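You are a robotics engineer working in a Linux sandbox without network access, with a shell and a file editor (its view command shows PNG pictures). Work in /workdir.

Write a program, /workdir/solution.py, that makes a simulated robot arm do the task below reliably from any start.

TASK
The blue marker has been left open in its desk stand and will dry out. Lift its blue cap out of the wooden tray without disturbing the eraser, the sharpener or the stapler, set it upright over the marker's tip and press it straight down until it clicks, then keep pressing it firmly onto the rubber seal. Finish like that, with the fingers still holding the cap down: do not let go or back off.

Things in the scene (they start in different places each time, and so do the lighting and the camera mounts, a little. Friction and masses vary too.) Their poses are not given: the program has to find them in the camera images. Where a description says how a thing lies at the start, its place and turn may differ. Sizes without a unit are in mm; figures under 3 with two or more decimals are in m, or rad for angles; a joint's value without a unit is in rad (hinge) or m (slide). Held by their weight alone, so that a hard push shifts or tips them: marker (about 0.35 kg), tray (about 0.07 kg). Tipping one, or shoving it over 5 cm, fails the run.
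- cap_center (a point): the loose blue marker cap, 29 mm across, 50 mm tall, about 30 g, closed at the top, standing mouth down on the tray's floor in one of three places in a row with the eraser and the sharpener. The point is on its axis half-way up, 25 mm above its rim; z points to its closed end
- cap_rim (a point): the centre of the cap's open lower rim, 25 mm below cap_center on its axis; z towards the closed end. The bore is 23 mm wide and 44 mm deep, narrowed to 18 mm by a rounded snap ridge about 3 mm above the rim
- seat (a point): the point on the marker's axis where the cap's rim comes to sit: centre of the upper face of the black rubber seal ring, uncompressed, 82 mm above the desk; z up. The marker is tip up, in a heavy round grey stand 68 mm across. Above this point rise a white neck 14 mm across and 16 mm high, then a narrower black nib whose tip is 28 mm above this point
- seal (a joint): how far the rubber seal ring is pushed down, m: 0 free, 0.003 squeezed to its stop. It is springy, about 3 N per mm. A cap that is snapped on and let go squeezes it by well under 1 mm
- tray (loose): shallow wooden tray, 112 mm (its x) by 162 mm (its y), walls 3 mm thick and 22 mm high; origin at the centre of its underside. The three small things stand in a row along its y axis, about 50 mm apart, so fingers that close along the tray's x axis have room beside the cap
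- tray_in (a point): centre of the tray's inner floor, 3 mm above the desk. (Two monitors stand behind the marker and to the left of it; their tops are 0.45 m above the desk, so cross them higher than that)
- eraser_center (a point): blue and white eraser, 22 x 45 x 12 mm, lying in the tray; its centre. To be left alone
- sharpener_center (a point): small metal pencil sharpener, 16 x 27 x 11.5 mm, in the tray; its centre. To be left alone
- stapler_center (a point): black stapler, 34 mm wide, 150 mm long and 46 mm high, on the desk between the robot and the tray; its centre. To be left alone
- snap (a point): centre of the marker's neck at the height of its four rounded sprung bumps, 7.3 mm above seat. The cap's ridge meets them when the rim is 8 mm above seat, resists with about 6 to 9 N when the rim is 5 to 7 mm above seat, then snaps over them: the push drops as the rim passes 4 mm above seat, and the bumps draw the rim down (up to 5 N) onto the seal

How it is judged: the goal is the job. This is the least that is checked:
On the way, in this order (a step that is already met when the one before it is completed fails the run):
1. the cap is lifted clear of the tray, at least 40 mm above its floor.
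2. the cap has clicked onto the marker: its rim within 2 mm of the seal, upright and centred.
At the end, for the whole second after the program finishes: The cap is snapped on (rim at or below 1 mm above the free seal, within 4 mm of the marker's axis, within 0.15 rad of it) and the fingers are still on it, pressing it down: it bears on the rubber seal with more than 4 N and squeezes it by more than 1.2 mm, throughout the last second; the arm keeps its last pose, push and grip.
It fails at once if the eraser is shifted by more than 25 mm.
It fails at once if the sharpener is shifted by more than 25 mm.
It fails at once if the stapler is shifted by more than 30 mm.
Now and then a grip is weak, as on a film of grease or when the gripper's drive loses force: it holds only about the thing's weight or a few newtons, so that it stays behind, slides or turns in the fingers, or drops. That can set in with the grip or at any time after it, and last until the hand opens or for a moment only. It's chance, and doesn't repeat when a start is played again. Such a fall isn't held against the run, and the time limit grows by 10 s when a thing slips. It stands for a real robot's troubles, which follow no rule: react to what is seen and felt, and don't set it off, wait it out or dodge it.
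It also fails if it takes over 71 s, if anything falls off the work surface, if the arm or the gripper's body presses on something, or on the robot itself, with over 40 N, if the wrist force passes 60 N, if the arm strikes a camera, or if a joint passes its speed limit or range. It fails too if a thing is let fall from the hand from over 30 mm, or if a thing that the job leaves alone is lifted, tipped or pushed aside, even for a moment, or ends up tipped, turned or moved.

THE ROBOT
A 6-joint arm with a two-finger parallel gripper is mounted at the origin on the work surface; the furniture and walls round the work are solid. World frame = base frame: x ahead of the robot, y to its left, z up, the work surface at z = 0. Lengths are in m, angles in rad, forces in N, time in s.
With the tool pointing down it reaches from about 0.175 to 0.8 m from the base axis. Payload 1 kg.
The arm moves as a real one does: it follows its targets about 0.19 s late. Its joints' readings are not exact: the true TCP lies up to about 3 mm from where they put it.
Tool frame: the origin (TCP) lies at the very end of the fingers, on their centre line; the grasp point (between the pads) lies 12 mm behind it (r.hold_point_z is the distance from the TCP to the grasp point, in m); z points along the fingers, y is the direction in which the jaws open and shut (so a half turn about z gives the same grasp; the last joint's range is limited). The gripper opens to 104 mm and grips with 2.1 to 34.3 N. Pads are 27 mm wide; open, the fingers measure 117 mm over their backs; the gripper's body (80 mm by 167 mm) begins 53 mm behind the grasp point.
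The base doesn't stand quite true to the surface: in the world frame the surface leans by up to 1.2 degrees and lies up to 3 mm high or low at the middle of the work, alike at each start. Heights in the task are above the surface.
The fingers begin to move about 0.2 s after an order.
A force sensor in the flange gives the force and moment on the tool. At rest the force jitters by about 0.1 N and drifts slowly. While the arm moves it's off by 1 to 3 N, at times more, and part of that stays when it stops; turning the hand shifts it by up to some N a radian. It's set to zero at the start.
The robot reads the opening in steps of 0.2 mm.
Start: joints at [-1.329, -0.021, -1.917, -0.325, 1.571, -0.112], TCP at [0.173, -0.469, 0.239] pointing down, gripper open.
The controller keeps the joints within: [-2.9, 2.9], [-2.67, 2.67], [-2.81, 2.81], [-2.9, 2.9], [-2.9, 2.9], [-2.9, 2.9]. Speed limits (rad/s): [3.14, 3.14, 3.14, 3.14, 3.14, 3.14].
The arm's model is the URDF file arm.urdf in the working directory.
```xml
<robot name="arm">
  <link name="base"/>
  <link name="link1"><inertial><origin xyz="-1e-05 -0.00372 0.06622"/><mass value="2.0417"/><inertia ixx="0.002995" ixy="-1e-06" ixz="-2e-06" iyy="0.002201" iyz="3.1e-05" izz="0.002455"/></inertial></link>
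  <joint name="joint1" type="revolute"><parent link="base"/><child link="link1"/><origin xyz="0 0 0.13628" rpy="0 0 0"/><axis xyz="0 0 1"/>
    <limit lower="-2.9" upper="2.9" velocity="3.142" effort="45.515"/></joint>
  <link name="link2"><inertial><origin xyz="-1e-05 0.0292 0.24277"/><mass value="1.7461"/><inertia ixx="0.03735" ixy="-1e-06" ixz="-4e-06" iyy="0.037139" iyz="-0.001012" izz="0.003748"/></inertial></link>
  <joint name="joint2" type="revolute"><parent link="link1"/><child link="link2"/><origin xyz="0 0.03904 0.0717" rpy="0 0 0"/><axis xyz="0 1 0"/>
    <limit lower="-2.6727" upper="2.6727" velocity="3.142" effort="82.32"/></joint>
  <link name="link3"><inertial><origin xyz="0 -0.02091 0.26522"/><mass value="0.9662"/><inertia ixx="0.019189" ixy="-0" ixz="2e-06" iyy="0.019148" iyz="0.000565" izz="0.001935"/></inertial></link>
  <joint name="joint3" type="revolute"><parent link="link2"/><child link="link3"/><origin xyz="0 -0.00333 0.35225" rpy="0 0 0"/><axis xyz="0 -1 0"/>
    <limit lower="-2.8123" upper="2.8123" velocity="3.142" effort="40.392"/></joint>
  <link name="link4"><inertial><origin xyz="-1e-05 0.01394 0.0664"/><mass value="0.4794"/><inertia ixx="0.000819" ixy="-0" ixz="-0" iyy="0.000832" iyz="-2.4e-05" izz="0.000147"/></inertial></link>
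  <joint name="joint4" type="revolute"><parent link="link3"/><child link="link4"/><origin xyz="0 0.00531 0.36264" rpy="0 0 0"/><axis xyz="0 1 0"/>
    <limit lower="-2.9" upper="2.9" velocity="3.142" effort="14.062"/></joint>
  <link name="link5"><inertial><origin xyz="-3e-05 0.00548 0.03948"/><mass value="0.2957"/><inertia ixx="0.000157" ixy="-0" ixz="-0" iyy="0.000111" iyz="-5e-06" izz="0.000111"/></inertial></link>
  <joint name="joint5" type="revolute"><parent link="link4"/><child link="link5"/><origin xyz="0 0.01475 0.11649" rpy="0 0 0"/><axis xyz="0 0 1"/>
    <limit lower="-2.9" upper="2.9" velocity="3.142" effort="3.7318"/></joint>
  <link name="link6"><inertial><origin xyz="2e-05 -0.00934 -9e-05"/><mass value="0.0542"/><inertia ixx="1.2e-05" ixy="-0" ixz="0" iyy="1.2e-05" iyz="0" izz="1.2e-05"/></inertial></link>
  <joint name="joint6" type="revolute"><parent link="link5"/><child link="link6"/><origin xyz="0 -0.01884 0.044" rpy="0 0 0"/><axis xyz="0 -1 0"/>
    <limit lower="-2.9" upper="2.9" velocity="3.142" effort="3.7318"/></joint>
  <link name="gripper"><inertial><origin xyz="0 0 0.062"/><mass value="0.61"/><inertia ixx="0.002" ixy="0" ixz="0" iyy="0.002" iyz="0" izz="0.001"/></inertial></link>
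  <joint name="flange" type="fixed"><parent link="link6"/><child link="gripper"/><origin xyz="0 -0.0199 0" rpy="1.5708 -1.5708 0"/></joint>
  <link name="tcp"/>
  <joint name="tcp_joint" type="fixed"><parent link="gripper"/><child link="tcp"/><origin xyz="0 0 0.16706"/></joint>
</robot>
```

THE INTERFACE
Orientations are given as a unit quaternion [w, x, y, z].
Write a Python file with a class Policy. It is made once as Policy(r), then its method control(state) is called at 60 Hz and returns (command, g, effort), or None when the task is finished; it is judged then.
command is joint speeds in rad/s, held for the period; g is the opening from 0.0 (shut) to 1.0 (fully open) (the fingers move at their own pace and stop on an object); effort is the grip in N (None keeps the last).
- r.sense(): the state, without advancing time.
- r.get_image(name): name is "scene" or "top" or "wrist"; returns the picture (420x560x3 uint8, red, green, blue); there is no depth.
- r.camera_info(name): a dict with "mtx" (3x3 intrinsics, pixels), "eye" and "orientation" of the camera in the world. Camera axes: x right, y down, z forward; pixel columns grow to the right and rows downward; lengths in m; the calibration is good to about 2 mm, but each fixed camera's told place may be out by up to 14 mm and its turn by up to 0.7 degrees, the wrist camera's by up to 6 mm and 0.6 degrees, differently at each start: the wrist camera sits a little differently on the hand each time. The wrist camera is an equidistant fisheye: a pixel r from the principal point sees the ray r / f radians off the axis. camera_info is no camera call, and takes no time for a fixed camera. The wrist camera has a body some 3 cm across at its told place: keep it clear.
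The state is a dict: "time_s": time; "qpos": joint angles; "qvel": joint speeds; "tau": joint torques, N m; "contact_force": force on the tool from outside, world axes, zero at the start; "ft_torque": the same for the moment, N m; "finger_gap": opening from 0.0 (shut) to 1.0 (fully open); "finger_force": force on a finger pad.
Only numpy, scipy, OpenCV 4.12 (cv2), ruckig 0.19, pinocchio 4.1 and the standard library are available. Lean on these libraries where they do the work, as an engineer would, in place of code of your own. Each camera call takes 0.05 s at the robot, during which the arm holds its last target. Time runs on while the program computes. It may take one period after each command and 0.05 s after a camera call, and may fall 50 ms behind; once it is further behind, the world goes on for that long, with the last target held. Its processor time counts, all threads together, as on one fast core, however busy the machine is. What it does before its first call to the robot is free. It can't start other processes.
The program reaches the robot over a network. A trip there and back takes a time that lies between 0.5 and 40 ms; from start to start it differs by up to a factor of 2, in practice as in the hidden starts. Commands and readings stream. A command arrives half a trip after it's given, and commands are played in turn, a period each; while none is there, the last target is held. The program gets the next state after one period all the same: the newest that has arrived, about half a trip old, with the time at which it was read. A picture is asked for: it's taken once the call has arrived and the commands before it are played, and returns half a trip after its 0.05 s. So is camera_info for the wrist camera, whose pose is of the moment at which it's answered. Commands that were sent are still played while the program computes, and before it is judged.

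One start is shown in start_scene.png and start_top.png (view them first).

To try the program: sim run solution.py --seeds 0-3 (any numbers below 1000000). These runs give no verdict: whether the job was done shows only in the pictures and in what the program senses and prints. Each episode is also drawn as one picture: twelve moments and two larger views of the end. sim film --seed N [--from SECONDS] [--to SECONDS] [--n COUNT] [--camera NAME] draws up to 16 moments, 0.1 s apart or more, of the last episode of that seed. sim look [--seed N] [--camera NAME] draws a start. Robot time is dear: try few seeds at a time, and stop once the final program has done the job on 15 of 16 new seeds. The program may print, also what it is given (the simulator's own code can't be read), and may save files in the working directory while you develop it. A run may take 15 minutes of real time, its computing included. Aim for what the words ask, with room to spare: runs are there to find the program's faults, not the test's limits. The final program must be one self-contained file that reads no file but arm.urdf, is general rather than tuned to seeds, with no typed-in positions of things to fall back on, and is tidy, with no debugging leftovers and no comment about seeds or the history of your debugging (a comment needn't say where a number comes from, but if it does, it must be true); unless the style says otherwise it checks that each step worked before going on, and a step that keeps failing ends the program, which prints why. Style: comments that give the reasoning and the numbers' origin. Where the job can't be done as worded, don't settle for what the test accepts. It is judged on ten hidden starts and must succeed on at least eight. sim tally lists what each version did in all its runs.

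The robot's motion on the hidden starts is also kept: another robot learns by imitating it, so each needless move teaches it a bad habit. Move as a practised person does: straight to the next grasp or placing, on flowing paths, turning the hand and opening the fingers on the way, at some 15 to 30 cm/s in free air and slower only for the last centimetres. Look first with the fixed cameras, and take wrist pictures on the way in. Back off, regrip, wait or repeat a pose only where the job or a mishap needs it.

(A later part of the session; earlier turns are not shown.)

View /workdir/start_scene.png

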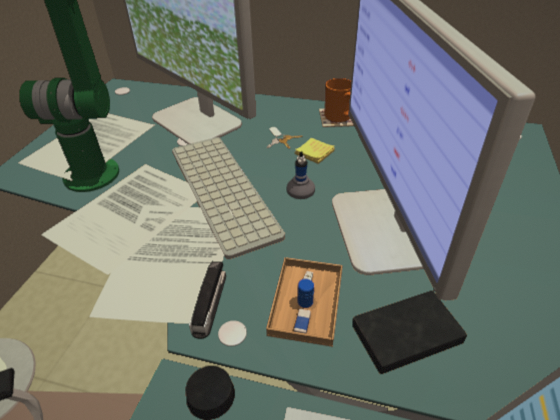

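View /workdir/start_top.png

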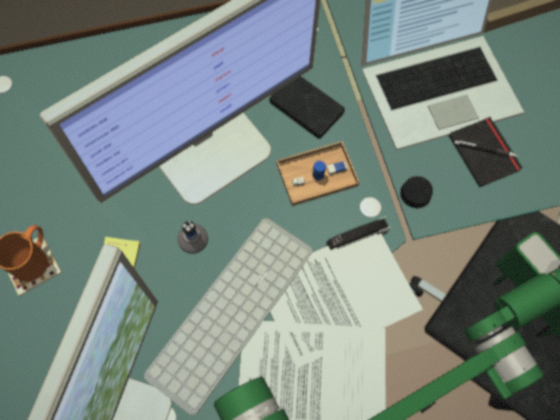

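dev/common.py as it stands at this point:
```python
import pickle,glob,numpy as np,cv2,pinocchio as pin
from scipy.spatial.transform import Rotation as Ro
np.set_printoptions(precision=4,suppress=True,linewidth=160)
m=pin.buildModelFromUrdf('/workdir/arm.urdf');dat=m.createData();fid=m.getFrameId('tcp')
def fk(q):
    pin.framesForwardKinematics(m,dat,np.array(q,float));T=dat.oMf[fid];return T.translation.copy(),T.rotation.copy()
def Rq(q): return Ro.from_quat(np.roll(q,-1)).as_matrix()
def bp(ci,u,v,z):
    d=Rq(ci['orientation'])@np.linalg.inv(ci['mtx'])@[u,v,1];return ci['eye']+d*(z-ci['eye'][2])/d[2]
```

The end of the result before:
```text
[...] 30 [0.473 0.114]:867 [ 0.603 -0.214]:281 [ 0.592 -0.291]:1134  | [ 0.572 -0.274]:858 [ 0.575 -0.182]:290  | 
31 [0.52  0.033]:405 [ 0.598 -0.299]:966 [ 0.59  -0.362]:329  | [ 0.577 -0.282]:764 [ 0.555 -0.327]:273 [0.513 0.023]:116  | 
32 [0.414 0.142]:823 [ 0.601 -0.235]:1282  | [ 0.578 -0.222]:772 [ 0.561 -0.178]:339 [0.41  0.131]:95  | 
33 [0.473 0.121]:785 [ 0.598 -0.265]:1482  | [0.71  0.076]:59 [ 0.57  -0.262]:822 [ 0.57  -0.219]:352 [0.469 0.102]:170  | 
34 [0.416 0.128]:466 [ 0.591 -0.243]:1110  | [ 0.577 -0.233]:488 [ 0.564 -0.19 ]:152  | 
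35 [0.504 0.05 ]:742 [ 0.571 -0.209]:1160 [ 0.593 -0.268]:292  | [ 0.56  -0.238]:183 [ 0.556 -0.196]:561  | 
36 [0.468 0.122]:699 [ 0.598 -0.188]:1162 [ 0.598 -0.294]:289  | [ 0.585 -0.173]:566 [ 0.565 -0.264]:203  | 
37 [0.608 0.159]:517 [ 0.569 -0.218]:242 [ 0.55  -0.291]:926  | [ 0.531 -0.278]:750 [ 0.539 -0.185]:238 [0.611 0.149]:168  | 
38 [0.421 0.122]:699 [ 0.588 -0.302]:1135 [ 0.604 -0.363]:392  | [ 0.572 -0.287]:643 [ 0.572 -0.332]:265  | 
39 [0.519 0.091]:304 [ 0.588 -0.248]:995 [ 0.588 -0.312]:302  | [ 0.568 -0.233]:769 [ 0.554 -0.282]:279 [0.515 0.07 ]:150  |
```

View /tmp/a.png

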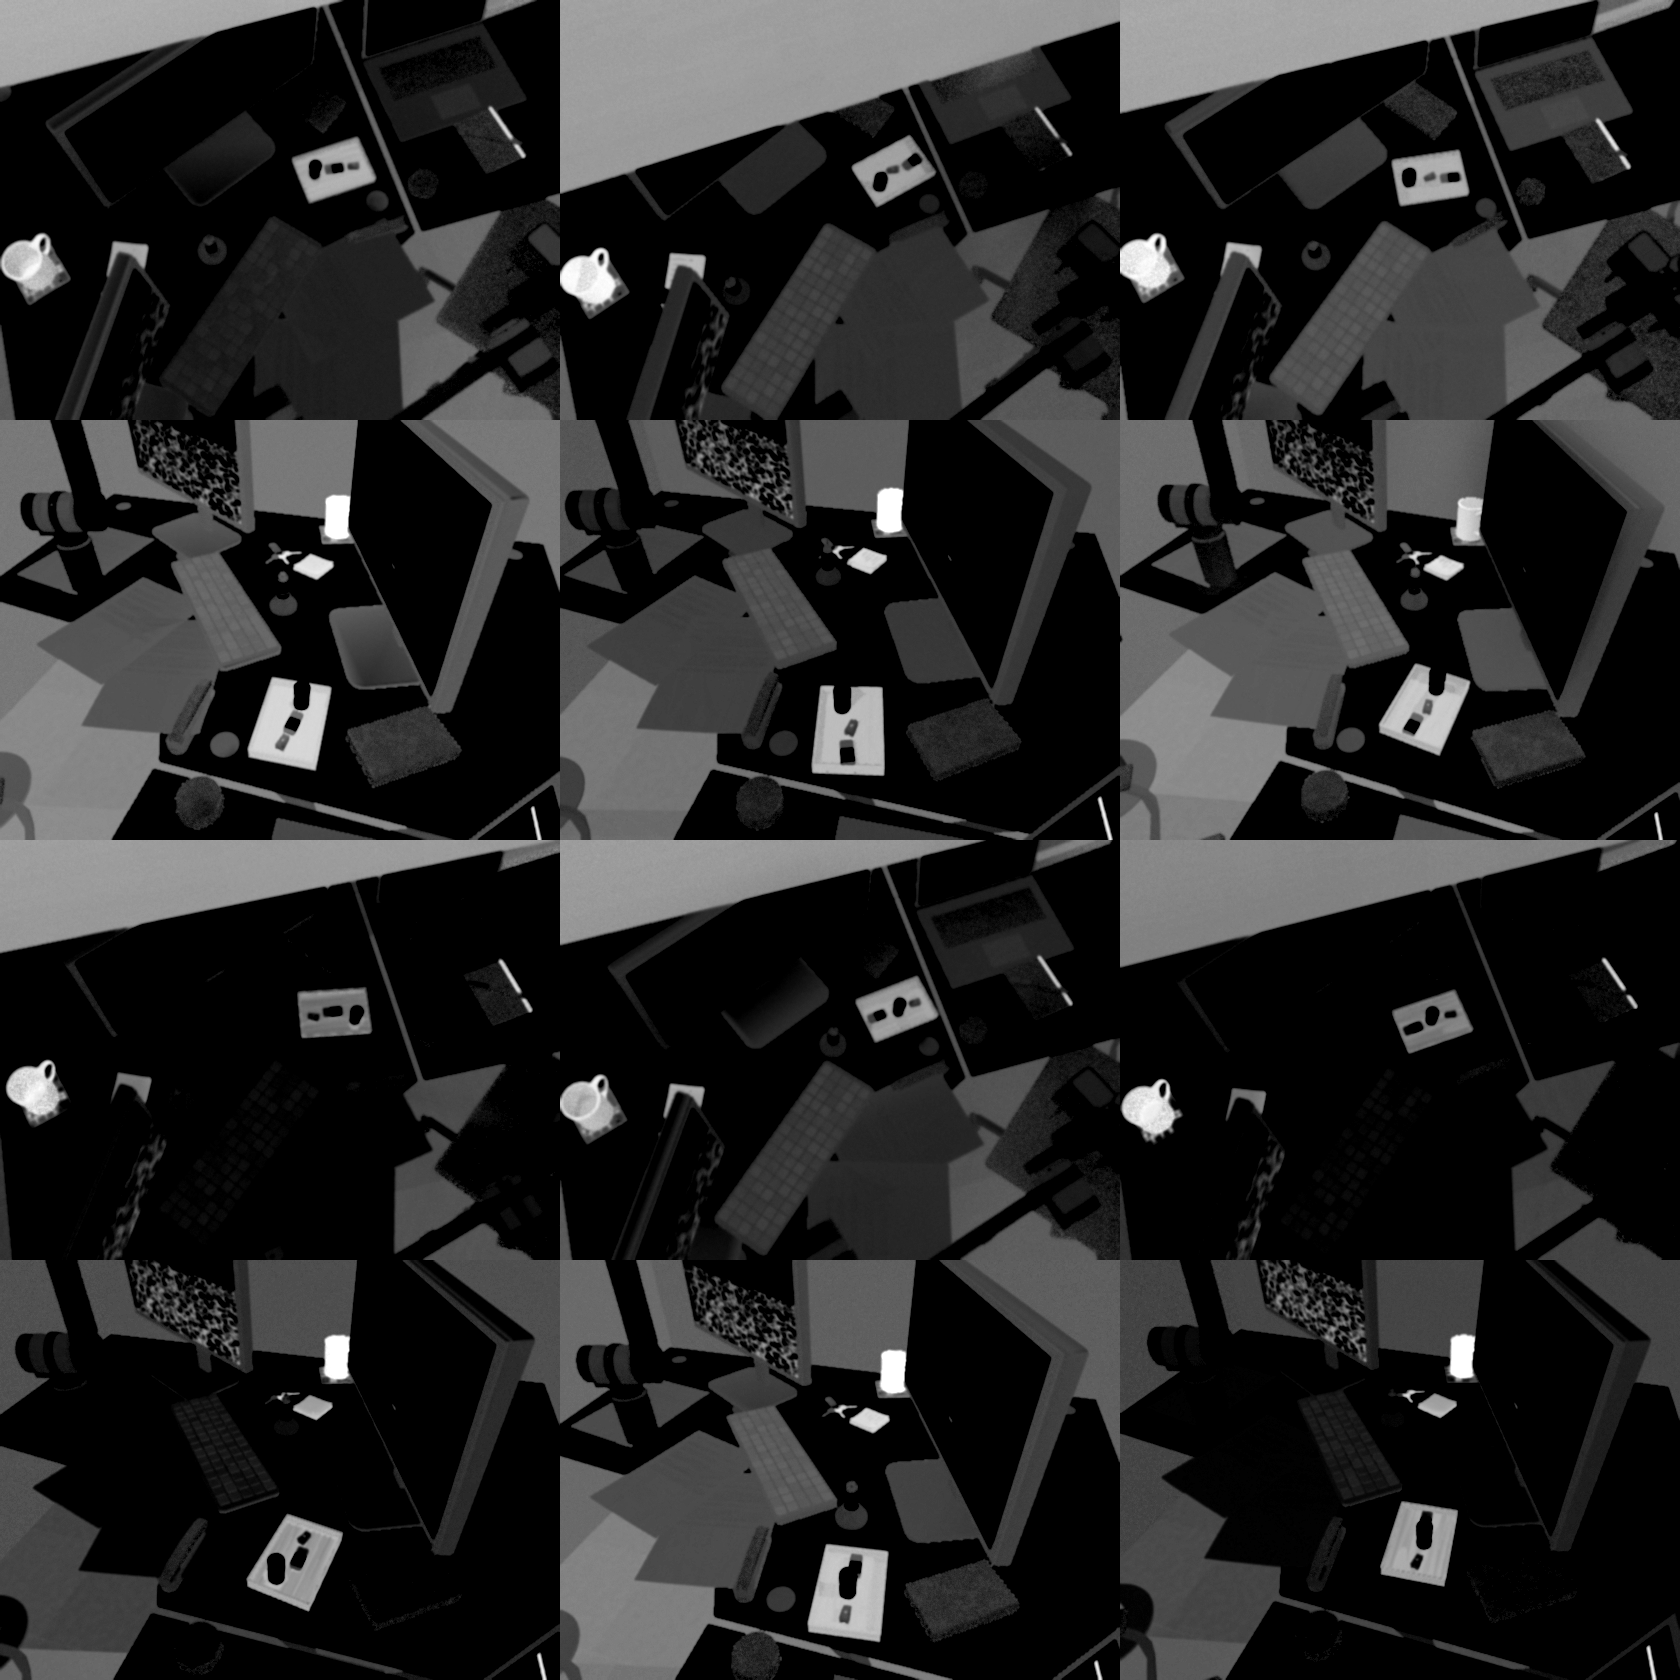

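```bash
cd /workdir/dev; cat > probe2.py <<'E'
import pickle, numpy as np, time, cv2, pinocchio as pin, ruckig
from scipy.spatial.transform import Rotation as Ro
DT=1/60
def Rq(q): return Ro.from_quat(np.roll(q,-1)).as_matrix()
def bp(ci,u,v,z):
    d=Rq(ci['orientation'])@np.linalg.inv(ci['mtx'])@[u,v,1];return ci['eye']+d*(z-ci['eye'][2])/d[2]
def blue(im):
    r,g,b=cv2.split(cv2.GaussianBlur(im,(0,0),.8).astype('f4'));return (b-np.maximum(r,g))/(b+10)
FLIP=np.diag([1.,-1,-1])
class Policy:
    def __init__(s,r):
        s.r=r;s.m=pin.buildModelFromUrdf('arm.urdf');s.d=s.m.createData();s.f=s.m.getFrameId('tcp')
        s.st=r.sense();s.q=s.st['qpos'].copy();pin.framesForwardKinematics(s.m,s.d,s.q);T=s.d.oMf[s.f]
        s.otg=ruckig.Ruckig(6,DT);s.i=ruckig.InputParameter(6);s.o=ruckig.OutputParameter(6)
        x=np.r_[T.translation,pin.rpy.matrixToRpy(T.rotation@FLIP)[::-1]]
        s.i.current_position=x;s.i.target_position=x;s.i.max_velocity=[.25]*3+[1.2]*3;s.i.max_acceleration=[.8]*3+[4]*3;s.i.max_jerk=[6]*3+[30]*3
        s.g=1.;s.log=[];s.pics=[];s.gen=s.run();s.done=False
    def pic(s,n,tag):
        b=s.r.sense();im=s.r.get_image(n);a=s.r.sense();ci=s.r.camera_info(n) if n!='wrist' or tag=='start' else None
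        s.pics.append(dict(n=n,tag=tag,im=im,before=b,after=a,ci=ci));return im,ci
    def go(s,x,pics=0,tag=''):
        s.i.target_position=x;yield;k=0
        while not s.done:
            k+=1
            if pics and k%pics==0: s.pic('wrist',tag+'_mv')
            yield
        for _ in range(36): yield
        s.pic('wrist',tag)
    def run(s):
        im,ci=s.pic('scene','start');s.pic('top','start');s.pic('wrist','start')
        k,lab,st,ce=cv2.connectedComponentsWithStats(cv2.morphologyEx((blue(im)>.2).astype('u1'),cv2.MORPH_CLOSE,np.ones((5,3),'u1')))
        B=[(st[i,4],ce[i]) for i in range(1,k) if 20<st[i,4]<1000]
        cap=bp(ci,*max(B,key=lambda b:b[0])[1],.028);mk=max((bp(ci,*b[1],.052) for b in B),key=lambda p:p[1]);print(cap,mk)
        L=.52;Y=-1.57;s.g=.7
        yield from s.go([cap[0],cap[1]-.06,.17,Y,L,0],tag='cap')
        yield from s.go([cap[0],cap[1]-.03,.085,Y,L,0],10,'cap')
        s.g=.28
        yield from s.go([cap[0],cap[1],.2,Y,L,0],tag='cap')
        yield from s.go([mk[0],mk[1]-.1,.2,Y,L,0],25,'mk')
        yield from s.go([mk[0],mk[1]-.02,.2,Y,L,0],0,'mk')
        s.g=1
        yield from s.go([mk[0],mk[1]-.02,.14,Y,L,0],10,'mk')
        s.pic('scene','end');s.pic('top','end')
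    def control(s,st):
        s.st=st
        try: next(s.gen)
        except StopIteration:
            pickle.dump(dict(log=s.log,pics=s.pics),open('/workdir/dev/d/p2_%d.pkl'%(time.time()*1000%1e9),'wb'));return None
        s.done=s.otg.update(s.i,s.o)==ruckig.Result.Finished;s.o.pass_to_input(s.i)
        x=np.array(s.o.new_position);R=pin.rpy.rpyToMatrix(x[:2:-1].copy())@FLIP;q=s.q.copy()
        for _ in range(2):
            J=pin.computeFrameJacobian(s.m,s.d,q,s.f,pin.LOCAL_WORLD_ALIGNED);pin.framesForwardKinematics(s.m,s.d,q);T=s.d.oMf[s.f]
            q+=np.linalg.solve(J,np.r_[x[:3]-T.translation,pin.log3(R@T.rotation.T)])
        v=(q-s.q)/DT;s.q=q;s.log.append((st,q,x,s.g));return v,s.g,None
E
cd ..; sim run dev/probe2.py --seeds 1; ls dev/d pics
```

```text
seed 1: ran (13.04 s)
  peaks (forces smoothed over 0.04 s; joint_speed as a share of its limit): {'wrist_N': 1.12, 'joint_speed': 0.25}
  printed:
    [ 0.60411729 -0.28949636  0.028     ] [0.51192506 0.06358235 0.052     ]
seed 1 drawn, picture: /workdir/pics/film_5_1.png
1 run
dev/d:
p2_221309891.pkl
start_220928072.pkl
start_220928141.pkl
start_220928720.pkl
start_220929235.pkl

pics:
film_5_1.png
look_1.png
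look_10.png
look_11.png
look_12.png
look_13.png
look_2.png
look_3.png
look_4.png
look_5.png
look_6.png
look_7.png
look_8.png
look_9.png
```

```bash
cd /workdir/dev; python -c "
from common import *
d=pickle.load(open(glob.glob('d/p2*')[0],'rb'))
P=[p for p in d['pics'] if p['n']=='wrist'][1:]
for p in P: print(p['tag'],round(p['before']['time_s'],4),round(p['after']['time_s'],4),fk(p['before']['qpos'])[0],fk(p['after']['qpos'])[0])
I=[p['im'] for p in P]+[p['im'] for p in d['pics'][-2:]]
I+= [0*I[0]]*(-len(I)%4)
cv2.imwrite('/tmp/a.png',np.vstack([np.hstack(I[i:i+4]) for i in range(0,len(I),4)])[...,::-1])
for st,q,x,g in d['log'][:150:4]+d['log'][150::15]: print(round(st['time_s'],3),x[:3],(fk(st['qpos'])[0]-x[:3])*1000,(st['qpos']-q)*1000,st['contact_force'].round(2),round(st['finger_gap'],3),g)
"
```

View /tmp/a.png

```text
cap 2.9667 3.025 [ 0.6058 -0.3508  0.1722] [ 0.6058 -0.3508  0.1721]
cap_mv 3.1917 3.25 [ 0.6059 -0.3508  0.1721] [ 0.6063 -0.351   0.1716]
cap_mv 3.4167 3.475 [ 0.6051 -0.349   0.1641] [ 0.6047 -0.3478  0.1589]
cap_mv 3.6417 3.7 [ 0.6058 -0.3406  0.1419] [ 0.6063 -0.338   0.1337]
cap_mv 3.8667 3.925 [ 0.6072 -0.33    0.1114] [ 0.607  -0.3278  0.1045]
cap 4.6583 4.7167 [ 0.6061 -0.3212  0.0872] [ 0.6061 -0.3212  0.0871]
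cap 6.2333 6.2917 [ 0.6059 -0.2907  0.2019] [ 0.6059 -0.2907  0.2019]
mk_mv 6.7083 6.7667 [ 0.5949 -0.2792  0.2031] [ 0.5913 -0.27    0.2033]
mk_mv 7.1833 7.2417 [ 0.5664 -0.1873  0.2039] [ 0.5623 -0.1728  0.2039]
mk_mv 7.6583 7.7167 [ 0.5361 -0.0828  0.2039] [ 0.532  -0.0693  0.204 ]
mk 8.5333 8.5917 [ 0.5142 -0.0374  0.2023] [ 0.5141 -0.0374  0.2023]
mk 9.975 10.0333 [0.5142 0.0428 0.2024] [0.5142 0.0429 0.2024]
mk_mv 10.2 10.2583 [0.5142 0.043  0.2024] [0.5143 0.043  0.2021]
mk_mv 10.425 10.4833 [0.5146 0.043  0.1966] [0.5146 0.043  0.191 ]
mk_mv 10.65 10.7083 [0.5146 0.043  0.1736] [0.5145 0.043  0.1661]
mk_mv 10.875 10.9333 [0.5143 0.043  0.1509] [0.5142 0.043  0.1476]
mk 11.5667 11.625 [0.5144 0.043  0.1423] [0.5144 0.043  0.1423]
0.0 [ 0.1728 -0.4669  0.2358] [-0.0046 -0.0046  0.0046] [-0.0157 -0.007  -0.0036 -0.0186  0.0105 -0.0389] [0. 0. 0.] 1.0 0.7
0.25 [ 0.1733 -0.4663  0.2352] [-0.582  -0.5797  0.5985] [-1.5521 -0.9008 -0.4835 -2.4975  0.3074 -4.4529] [-0.08  0.01 -0.43] 1.0 0.7
0.317 [ 0.1761 -0.4637  0.2333] [-3.3699 -3.1236  2.508 ] [ -8.6861  -4.1339  -3.5965 -14.4205   1.261  -21.4867] [-0.05  0.01  0.16] 1.0 0.7
0.383 [ 0.1823 -0.4599  0.2312] [-9.6088 -6.8337  4.6328] [-23.0457 -10.0946 -10.5162 -31.5427   1.6869 -44.0238] [-0.17 -0.09 -0.28] 1.0 0.7
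0.45 [ 0.1921 -0.4559  0.229 ] [-18.4806  -9.986    6.7258] [-40.7336 -19.246  -19.0174 -43.6554  -1.8423 -67.3366] [-0.78 -0.05  0.52] 0.923 0.7
0.517 [ 0.2054 -0.452   0.2268] [-27.3812 -11.8953   8.0218] [-58.0172 -30.0936 -29.3041 -50.8571  -4.8119 -87.9113] [-1.56  0.44  0.69] 0.777 0.7
0.583 [ 0.2212 -0.448   0.2247] [-36.0894 -12.9404   8.522 ] [ -73.8258  -41.7981  -41.1541  -54.6178   -8.6419 -105.8723] [-0.61  1.27  0.36] 0.718 0.7
0.65 [ 0.2378 -0.444   0.2225] [-42.7117 -13.5511   8.7089] [ -84.8087  -52.2441  -52.0807  -56.5728  -12.7771 -117.8356] [-0.8  -0.12 -1.31] 0.705 0.7
0.717 [ 0.2545 -0.4401  0.2203] [-46.7272 -13.9647   8.8077] [ -90.2961  -60.3509  -60.7949  -57.5548  -16.8606 -123.7246] [-0.42 -0.57 -1.78] 0.701 0.7
0.783 [ 0.2712 -0.4361  0.2182] [-48.9363 -14.2585   8.8915] [ -91.994   -66.6357  -67.7554  -57.9602  -20.8723 -125.5112] [-0.67 -0.45 -1.43] 0.7 0.7
0.85 [ 0.2878 -0.4321  0.216 ] [-50.0792 -14.4661   8.9522] [ -91.4749  -71.6592  -73.5846  -58.0332  -24.7267 -124.8376] [-1.52 -1.21 -0.92] 0.7 0.7
0.917 [ 0.3045 -0.4282  0.2138] [-50.6447 -14.5954   8.9889] [ -89.7369  -75.889   -78.7825  -57.9329  -28.4295 -122.7499] [-1.57 -0.63 -1.25] 0.7 0.7
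0.983 [ 0.3212 -0.4242  0.2117] [-50.9223 -14.6793   9.0102] [ -87.4105  -79.5845  -83.6023  -57.7374  -31.9321 -119.9253] [-0.26 -1.24 -0.83] 0.7 0.7
1.05 [ 0.3378 -0.4202  0.2095] [-51.0271 -14.7433   9.0363] [ -84.7539  -82.8788  -88.1523  -57.5464  -35.2587 -116.6736] [-1.94 -1.4   0.27] 0.7 0.7
1.117 [ 0.3545 -0.4163  0.2073] [-51.0624 -14.7849   9.0649] [ -81.9938  -85.911   -92.5709  -57.3501  -38.3631 -113.1801] [-1.78 -1.56 -1.51] 0.7 0.7
1.183 [ 0.3712 -0.4123  0.2052] [-51.0639 -14.8215   9.0909] [ -79.2199  -88.721   -96.9216  -57.2272  -41.2658 -109.5831] [-2.31 -1.33 -1.76] 0.7 0.7
1.25 [ 0.3878 -0.4083  0.203 ] [-51.0374 -14.8471   9.1073] [ -76.4649  -91.3321 -101.2326  -57.1698  -43.9379 -105.9442] [-0.88 -1.35 -1.04] 0.7 0.7
1.317 [ 0.4045 -0.4044  0.2008] [-50.9837 -14.8559   9.1276] [ -73.7137  -93.8127 -105.5535  -57.224   -46.4468 -102.3123] [-1.06 -1.66 -0.05] 0.7 0.7
1.383 [ 0.4212 -0.4004  0.1987] [-50.9208 -14.8644   9.1479] [ -71.0432  -96.1791 -109.9061  -57.3951  -48.7411  -98.7932] [ 0.06 -0.74 -0.84] 0.7 0.7
1.45 [ 0.4378 -0.3964  0.1965] [-50.8506 -14.8466   9.1592] [ -68.425   -98.4944 -114.3815  -57.6985  -50.8592  -95.3467] [ 0.4  -0.58 -2.41] 0.7 0.7
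1.517 [ 0.4545 -0.3924  0.1943] [-50.7792 -14.8362   9.1754] [ -65.8987 -100.7634 -118.9529  -58.1485  -52.8339  -92.0545] [-1.28 -2.43 -1.39] 0.7 0.7
1.583 [ 0.4712 -0.3885  0.1921] [-50.6937 -14.7962   9.192 ] [ -63.4334 -103.0483 -123.706   -58.738   -54.6107  -88.8768] [-1.91 -0.62 -3.08] 0.7 0.7
1.65 [ 0.4878 -0.3845  0.19  ] [-50.6172 -14.7757   9.2054] [ -61.084  -105.356  -128.6698  -59.5436  -56.2869  -85.8731] [-2.34 -0.08 -2.45] 0.7 0.7
1.717 [ 0.5045 -0.3805  0.1878] [-50.5302 -14.7359   9.2234] [ -58.8073 -107.7595 -133.9234  -60.5474  -57.8033  -83.0171] [-2.32 -2.43 -2.52] 0.7 0.7
1.783 [ 0.5212 -0.3766  0.1856] [-50.4465 -14.6921   9.2349] [ -56.6244 -110.2929 -139.5502  -61.7955  -59.2075  -80.3129] [-2.65 -1.38 -1.72] 0.7 0.7
1.85 [ 0.5378 -0.3726  0.1835] [-50.3607 -14.6548   9.2605] [ -54.5386 -113.0239 -145.6133  -63.3261  -60.5101  -77.7618] [-0.98 -1.43  0.25] 0.7 0.7
1.917 [ 0.5545 -0.3686  0.1813] [-50.2601 -14.6027   9.2738] [ -52.5211 -115.9754 -152.2234  -65.1661  -61.6902  -75.3463] [-1.64 -2.04 -1.64] 0.7 0.7
1.983 [ 0.5704 -0.3647  0.1791] [-49.4218 -14.5437   9.2852] [ -49.9086 -117.4446 -156.6955  -66.5628  -62.5364  -72.3957] [-2.41 -2.2  -2.31] 0.7 0.7
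2.05 [ 0.5839 -0.3607  0.177 ] [-46.2151 -14.4614   9.3104] [ -45.2713 -113.1678 -152.0453  -65.4012  -62.5961  -67.4666] [-2.07 -1.94 -2.41] 0.7 0.7
2.117 [ 0.594  -0.3567  0.1748] [-39.9417 -14.0832   9.2893] [ -37.8702 -100.8593 -134.2163  -60.0457  -61.7119  -59.7459] [-2.38 -1.92 -3.49] 0.7 0.7
2.183 [ 0.6004 -0.3529  0.1726] [-31.1998 -12.9027   9.2047] [ -27.8366  -82.0069 -105.1607  -50.7307  -60.0529  -49.5861] [-0.83 -1.55 -3.7 ] 0.7 0.7
2.25 [ 0.6034 -0.3502  0.1707] [-21.4183 -10.5088   8.8551] [-17.1428 -59.3562 -69.9255 -36.845  -53.9811 -39.6758] [-0.32 -2.08 -3.86] 0.7 0.7
2.317 [ 0.6041 -0.3495  0.17  ] [-12.7791  -7.1612   7.1432] [ -8.9952 -37.9106 -40.5594 -23.5282 -39.9198 -26.5752] [-0.74 -2.07 -2.83] 0.7 0.7
2.383 [ 0.6041 -0.3495  0.17  ] [-6.447  -3.8424  4.9863] [ -3.3875 -22.2154 -21.9037 -14.8233 -25.1255 -15.0297] [-1.53 -2.17 -3.27] 0.7 0.7
2.45 [ 0.6041 -0.3495  0.17  ] [-2.6699 -2.051   3.5621] [ -0.6384 -12.5078 -10.8048  -9.9569 -14.9586  -7.8029] [-2.17 -2.95 -3.44] 0.7 0.7
2.517 [ 0.6041 -0.3495  0.17  ] [-0.6128 -1.4167  2.9061] [ 0.3188 -7.0385 -4.3204 -7.4282 -8.8394 -3.6864] [-2.66 -2.6  -3.22] 0.7 0.7
2.583 [ 0.6041 -0.3495  0.17  ] [ 0.4424 -1.3293  2.6418] [ 0.44   -4.0594 -0.6233 -6.1237 -5.3109 -1.5045] [-2.49 -2.27 -3.53] 0.7 0.7
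2.65 [ 0.6041 -0.3495  0.17  ] [ 1.0233 -1.3253  2.5166] [ 0.4374 -2.4205  1.4339 -5.457  -3.2921 -0.4459] [-2.5  -2.29 -3.36] 0.7 0.7
2.683 [ 0.6041 -0.3495  0.17  ] [ 1.192  -1.3313  2.4484] [ 0.4244 -1.888   2.0437 -5.268  -2.6898 -0.1524] [-2.21 -2.78 -3.48] 0.7 0.7
2.933 [ 0.6041 -0.3495  0.17  ] [ 1.6889 -1.308   2.1986] [ 0.4352 -0.3777  3.6029 -4.9116 -0.9295  0.2918] [-2.85 -2.6  -3.5 ] 0.7 0.7
3.3 [ 0.6041 -0.3425  0.1583] [ 1.7041 -7.9421 11.36  ] [-6.4533  7.0224 42.5276 28.6397 -2.5239 -5.1886] [-2.69 -2.77 -3.62] 0.7 0.7
3.608 [ 0.6041 -0.3304  0.1102] [  1.2911 -11.5263  35.4038] [-10.7937 -13.8859  77.0087  84.2919  -3.3598  -8.4153] [-1.96 -2.65 -4.14] 0.7 0.7
3.975 [ 0.6041 -0.3198  0.0853] [ 2.7007 -6.0386 14.2255] [-3.6675 -4.8514 32.3059 29.4897 -2.5603 -5.8926] [-2.9  -2.2  -4.78] 0.7 0.7
4.225 [ 0.6041 -0.3195  0.085 ] [ 2.3191 -2.082   3.9424] [ 0.0242 -1.0469  7.6552 -0.7584 -0.8465 -0.8234] [-1.85 -2.89 -3.87] 0.7 0.7
4.475 [ 0.6041 -0.3195  0.085 ] [ 2.085  -1.7502  2.444 ] [ 0.1066 -0.3722  4.3136 -4.7454 -0.5658 -0.0093] [-2.14 -2.74 -3.33] 0.7 0.7
4.783 [ 0.6041 -0.3189  0.0856] [ 1.9741 -2.2412  1.514 ] [-0.5107  1.5131  5.0529 -5.1809 -0.7609 -0.5733] [-2.03 -2.51 -3.73] 0.7 0.28
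5.033 [ 0.6041 -0.3093  0.114 ] [  0.5192  -9.7736 -24.6588] [ -9.9602  41.3019  -1.5909 -44.0442  -3.3077  -7.5727] [-2.21 -3.07 -4.14] 0.509 0.28
5.283 [ 0.6041 -0.2992  0.1732] [  0.886   -9.8389 -45.5567] [ -9.8498  53.6275 -41.5826 -95.9717  -3.3914  -8.816 ] [-2.7  -3.45 -5.26] 0.282 0.28
5.533 [ 0.6041 -0.2899  0.1996] [  2.8061  -7.2136 -19.5909] [ -5.2465  26.5676 -13.2625 -45.0936  -2.9022  -8.2462] [-1.37 -2.74 -3.05] 0.28 0.28
5.783 [ 0.6041 -0.2895  0.2   ] [ 1.9739 -1.5079 -0.8005] [ 0.2642  3.3866  1.4677 -9.2806 -0.9138 -1.1671] [-1.71 -2.64 -4.32] 0.28 0.28
6.033 [ 0.6041 -0.2895  0.2   ] [ 1.6716 -1.1662  1.3545] [ 0.3177  0.6632  3.0452 -5.2604 -0.6354 -0.0275] [-2.32 -3.05 -3.87] 0.28 0.28
6.342 [ 0.6038 -0.2892  0.2   ] [ 2.067  -1.5114  1.9784] [ 0.2611  1.3818  5.7069 -4.1645 -0.6196 -0.0332] [-2.53 -2.35 -4.23] 0.28 0.28
6.592 [ 0.5888 -0.2639  0.2   ] [ 13.5887 -24.1836   3.3295] [-15.8848  64.8361 109.3893  39.2623  -5.1107 -14.5592] [-1.59 -3.01 -4.06] 0.28 0.28
6.9 [ 0.5701 -0.2036  0.2   ] [ 14.9705 -44.5242   3.5907] [-42.7916  89.3452 144.5779  61.5405 -12.9687 -42.178 ] [-1.76 -3.35 -4.36] 0.28 0.28
7.15 [ 0.5515 -0.1411  0.2   ] [ 17.2194 -54.3965   3.8487] [-61.2655  95.299  148.1694  67.3335 -16.6646 -59.6755] [-2.37 -1.09 -3.45] 0.28 0.28
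7.458 [ 0.5328 -0.0787  0.2   ] [ 16.6892 -51.2283   3.8217] [-66.7236  78.6706 119.5069  59.4382 -16.458  -69.7773] [-1.4  -4.03 -2.15] 0.28 0.28
7.767 [ 0.5147 -0.0392  0.2   ] [ 13.9559 -22.2007   3.9224] [-28.0293  42.828   64.07    24.7733  -6.6658 -34.0125] [-1.93 -3.37 -2.7 ] 0.28 0.28
8.017 [ 0.5119 -0.0364  0.2   ] [ 5.0106 -4.6606  3.0975] [-4.4937  8.3667 16.3727  0.3108 -1.6621 -7.0487] [-2.02 -2.36 -2.92] 0.28 0.28
8.267 [ 0.5119 -0.0364  0.2   ] [ 2.5064 -1.4494  2.4586] [-0.6311  0.7143  5.1587 -4.4786 -0.7353 -1.1326] [-1.88 -2.87 -3.96] 0.28 0.28
8.517 [ 0.5119 -0.0364  0.2   ] [ 2.2361 -1.0326  2.3039] [-0.0909  0.071   3.97   -4.9328 -0.6013 -0.249 ] [-2.13 -2.94 -3.29] 0.28 0.28
8.825 [ 0.5119 -0.0224  0.2   ] [  2.1898 -14.2476   2.299 ] [-23.7768   7.3846  17.5893  12.953   -4.9977 -24.9797] [-1.88 -3.33 -3.48] 0.28 0.28
9.075 [0.5119 0.0249 0.2   ] [  2.4532 -37.8061   2.3185] [-68.2507  13.9031  35.9805  48.2139 -11.3863 -73.4908] [-2.46 -3.71 -3.98] 0.28 0.28
9.325 [0.5119 0.0436 0.2   ] [  2.3274 -13.4365   2.358 ] [-24.0358   3.4238  14.9339  18.102   -4.0944 -32.3589] [-2.45 -2.82 -3.44] 0.28 0.28
9.575 [0.5119 0.0436 0.2   ] [ 2.2195 -1.4579  2.3832] [-1.5062  0.2745  4.8941 -2.6025 -1.0604 -3.4179] [-1.92 -2.67 -3.25] 0.28 0.28
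9.825 [0.5119 0.0436 0.2   ] [ 2.2771 -0.799   2.4046] [-0.3204  0.0059  3.9082 -4.8268 -0.6613 -0.2342] [-2.16 -2.98 -3.58] 0.28 0.28
10.133 [0.5119 0.0436 0.1984] [ 2.2631 -0.6401  3.9864] [-0.0464 -2.1895  6.3154 -0.3345 -0.5667  0.0405] [-2.31 -2.99 -3.48] 0.28 1
10.5 [0.5119 0.0436 0.1669] [ 2.5686 -0.6158 22.275 ] [  0.1143 -31.0052  31.4649  51.6023  -0.5     -0.0027] [-1.28 -2.79 -3.55] 0.875 1
10.808 [0.5119 0.0436 0.1405] [ 2.229  -0.5341 15.3056] [  0.1214 -23.9681  19.6585  35.9358  -0.493    0.0025] [-2.72 -2.1  -3.69] 1.0 1
11.117 [0.5119 0.0436 0.14  ] [ 2.5172 -0.6027  3.3412] [ 0.109  -1.932   5.0212 -2.0597 -0.4771  0.049 ] [-1.92 -2.59 -3.3 ] 1.0 1
11.367 [0.5119 0.0436 0.14  ] [ 2.5523 -0.5998  2.5071] [ 0.1242 -0.3255  4.0167 -4.8636 -0.4601  0.0529] [-1.85 -2.59 -3.35] 1.0 1
```

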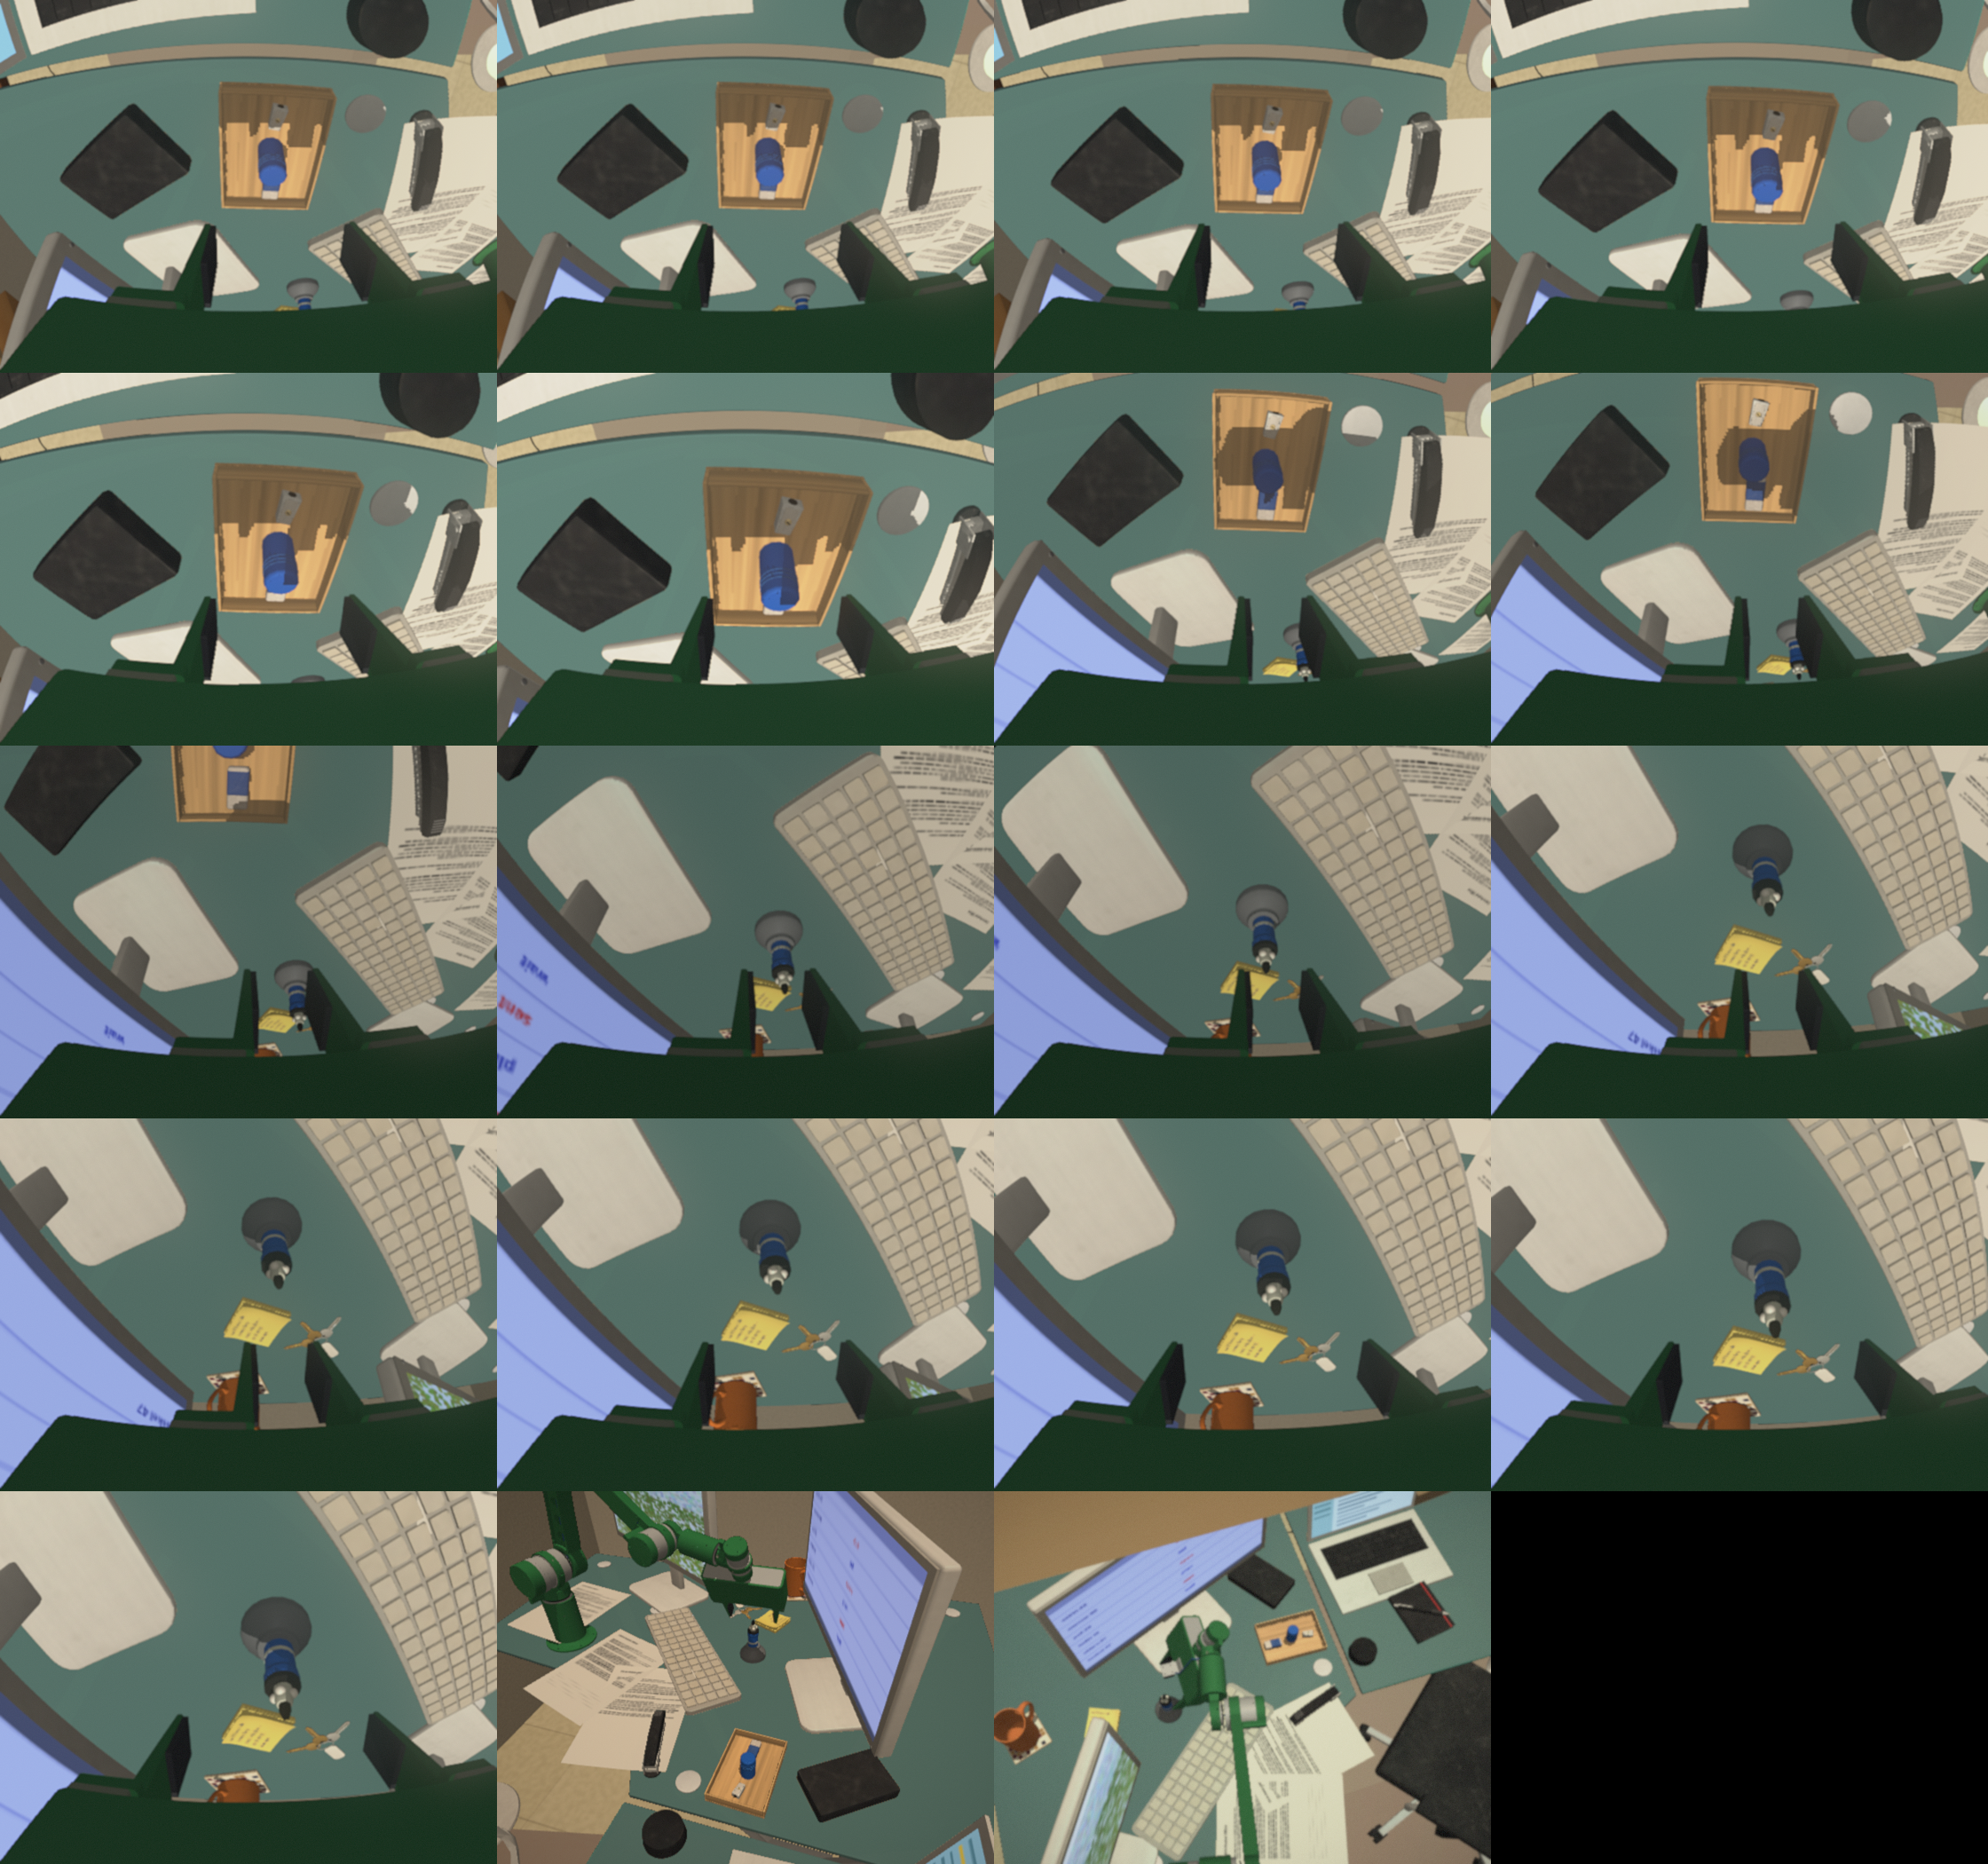

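```bash
cd /workdir/dev; python -c "
from common import *
d=pickle.load(open(glob.glob('d/p2*')[0],'rb'))
P=[p for p in d['pics'] if p['n']=='wrist'][1:]
r=lambda a,k:cv2.resize(a,None,fx=k,fy=k,interpolation=cv2.INTER_CUBIC)
g=lambda a:(255*(a/255.)**.7).astype('u1')
cv2.imwrite('/tmp/a.png',g(np.hstack([r(P[16]['im'][110:270,260:370],6),r(P[10]['im'][140:300,260:370],6),r(P[5]['im'][140:300,260:370],6)]))[...,::-1])
"
```

View /tmp/a.png

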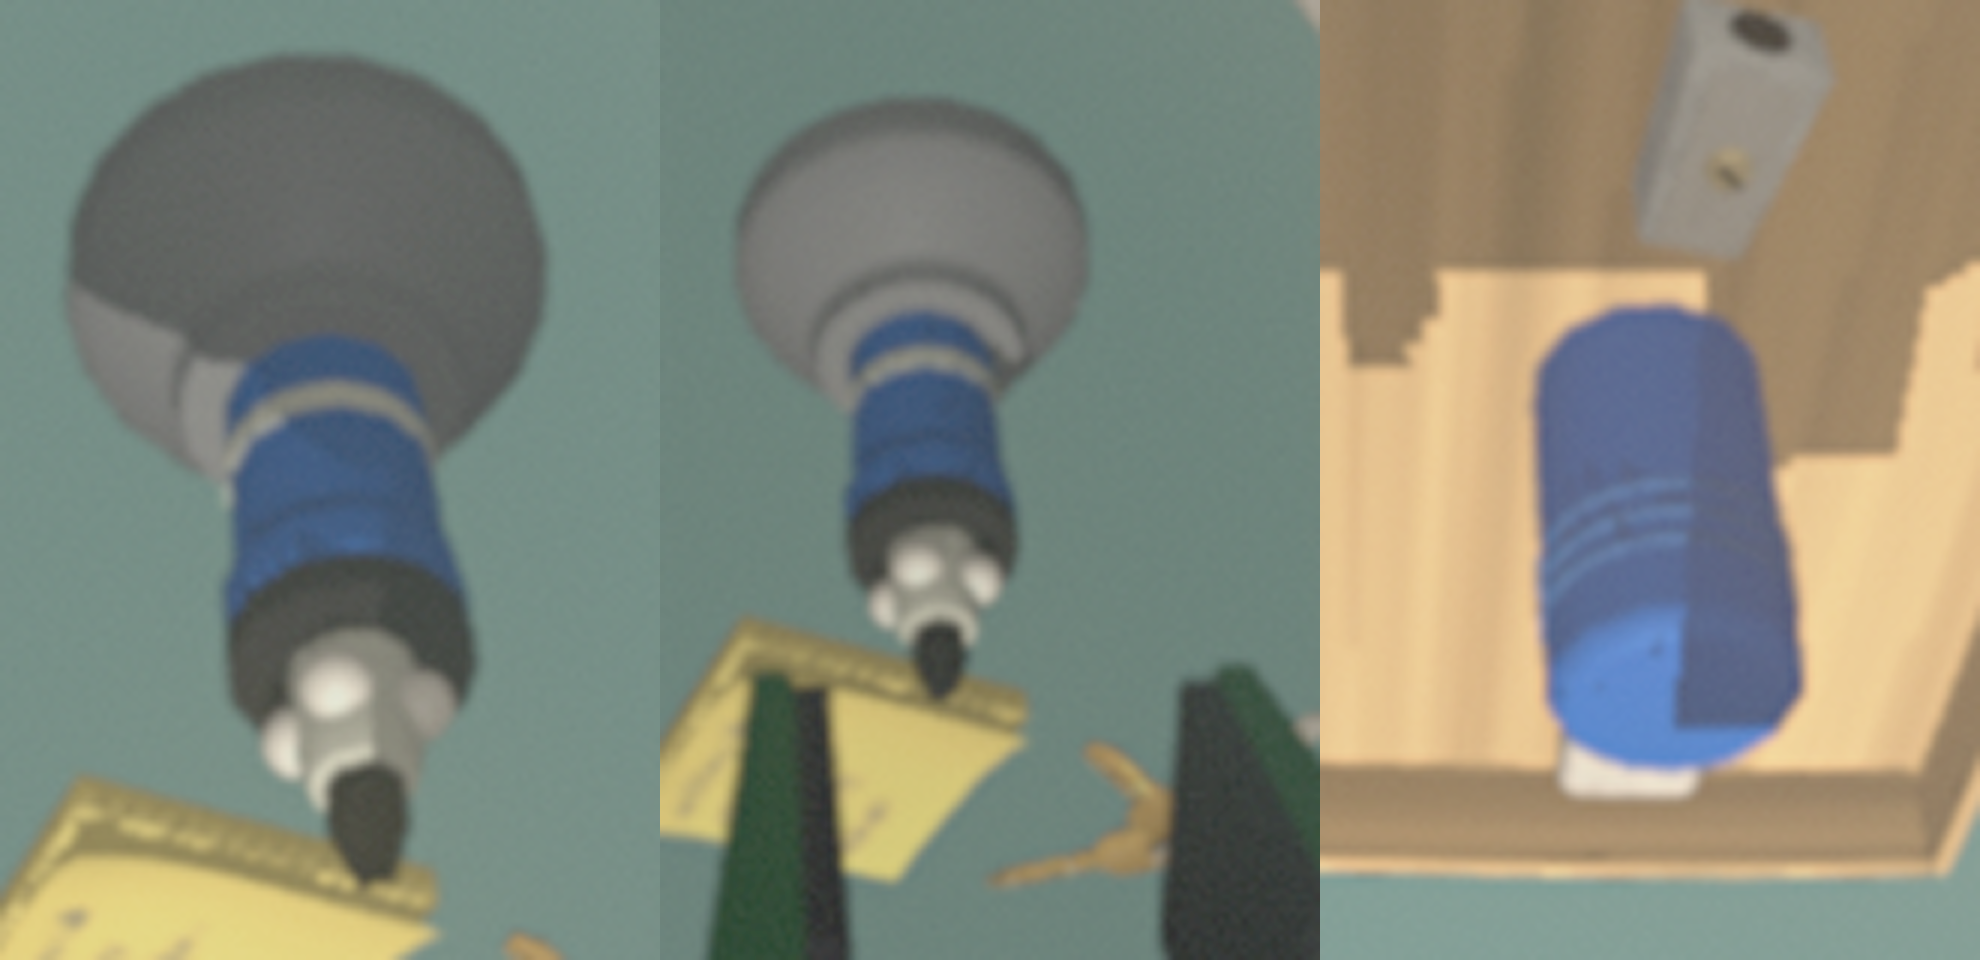

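```bash
cd /workdir/dev; cat > guess.py <<'E'
from common import *
d=pickle.load(open(glob.glob('d/p2*')[0],'rb'))
W=[p for p in d['pics'] if p['n']=='wrist'];ci=W[0]['ci'];P=W[1:]
p,R=fk(W[0]['after']['qpos']);t=R.T@(ci['eye']-p);Rc=R.T@Rq(ci['orientation']);K=ci['mtx']
def ray(u,v):
    a=(np.array([u,v])-K[:2,2])/K[0,0];th=np.linalg.norm(a);return Rc@np.r_[a/th*np.sin(th),np.cos(th)]
def wr(k,u,v):
    p,R=fk(P[k]['after']['qpos']);return p+R@t,R@ray(u,v)
a=lambda u,v:wr(16,260+u/6-.42,110+v/6-.42);b=lambda u,v:wr(10,260+(u-660)/6-.42,140+v/6-.42)
def tri(*rs):
    A=sum(np.eye(3)-np.outer(d,d) for e,d in rs);B=sum((np.eye(3)-np.outer(d,d))@e for e,d in rs);return np.linalg.solve(A,B)
for n,x,y in (('tip',(368,884),(940,698)),('stand',(315,53),(918,97)),('blue0',(330,335),(923,312)),('ring0',(333,381),(925,345)),('ring1',(335,406),(926,367)),('seal0',(345,556),(930,476)),('neck0',(352,628),(934,524))): print(n,tri(a(*x),b(*y)))
def wid(u0,u1,v,X):
    e,d0=a(u0,v);e,d1=a(u1,v);return np.linalg.norm(d0-d1)*np.linalg.norm(X-e)
T=tri(a(368,884),b(940,698))
for n,u0,u1,v,z in (('stand',68,547,265,.004),('barrel',230,440,490,.05),('collar',226,475,640,.08),('nib',329,408,810,.1)):print(n,wid(u0,u1,v,np.r_[T[:2],z]))
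# finger corners on the planes y=+-52
for s,pts in ((-1,[(357,102),(370,275),(317,468)]),(1,[(1181,95),(1155,257),(1280,428)]),(-1,[(328,758-640),(340,938-640),(283,1116-640)]),(1,[(1146,745-640),(1118,908-640),(1236,1080-640)])):
    for u,v in pts:
        r=ray(130+u/4-.37,225+v/4-.37);print(s,t+r*(s*.052-t[1])/r[1], np.degrees(np.arctan2(-r[0],r[2])))
for v in (485,1147-640):
    r=ray(130+600/4,225+v/4);print(np.degrees(np.arctan2(-r[0],r[2])))
E
python guess.py
```

```text
tip [0.5122 0.0644 0.1188]
stand [0.5121 0.0338 0.0081]
blue0 [0.5122 0.0504 0.0477]
ring0 [0.5119 0.054  0.0521]
ring1 [0.5125 0.0507 0.0609]
seal0 [0.5128 0.0538 0.0827]
neck0 [0.5119 0.06   0.0875]
stand 0.06832136048067851
barrel 0.026241279399418217
collar 0.028349729147050355
nib 0.008443530260054913
-1 [ 0.0126 -0.052  -0.0048] 23.175706116041518
-1 [-0.0115 -0.052  -0.0048] 30.85855885144747
-1 [-0.0126 -0.052  -0.0429] 39.55640862343962
1 [ 0.0119  0.052  -0.0038] 23.263768717270562
1 [-0.0114  0.052  -0.0049] 30.828239439482658
1 [-0.0117  0.052  -0.0442] 39.61036882847366
-1 [ 0.0179 -0.052  -0.0215] 23.911774211712014
-1 [-0.0035 -0.052  -0.0235] 31.926238645070274
-1 [-0.0036 -0.052  -0.0553] 40.00658765644039
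1 [0.0064 0.052  0.0061] 23.671751531987304
1 [-0.0192  0.052   0.0059] 31.215385793389256
1 [-0.0192  0.052  -0.0362] 39.88662787257318
40.02562175308315
40.99469567653404
```

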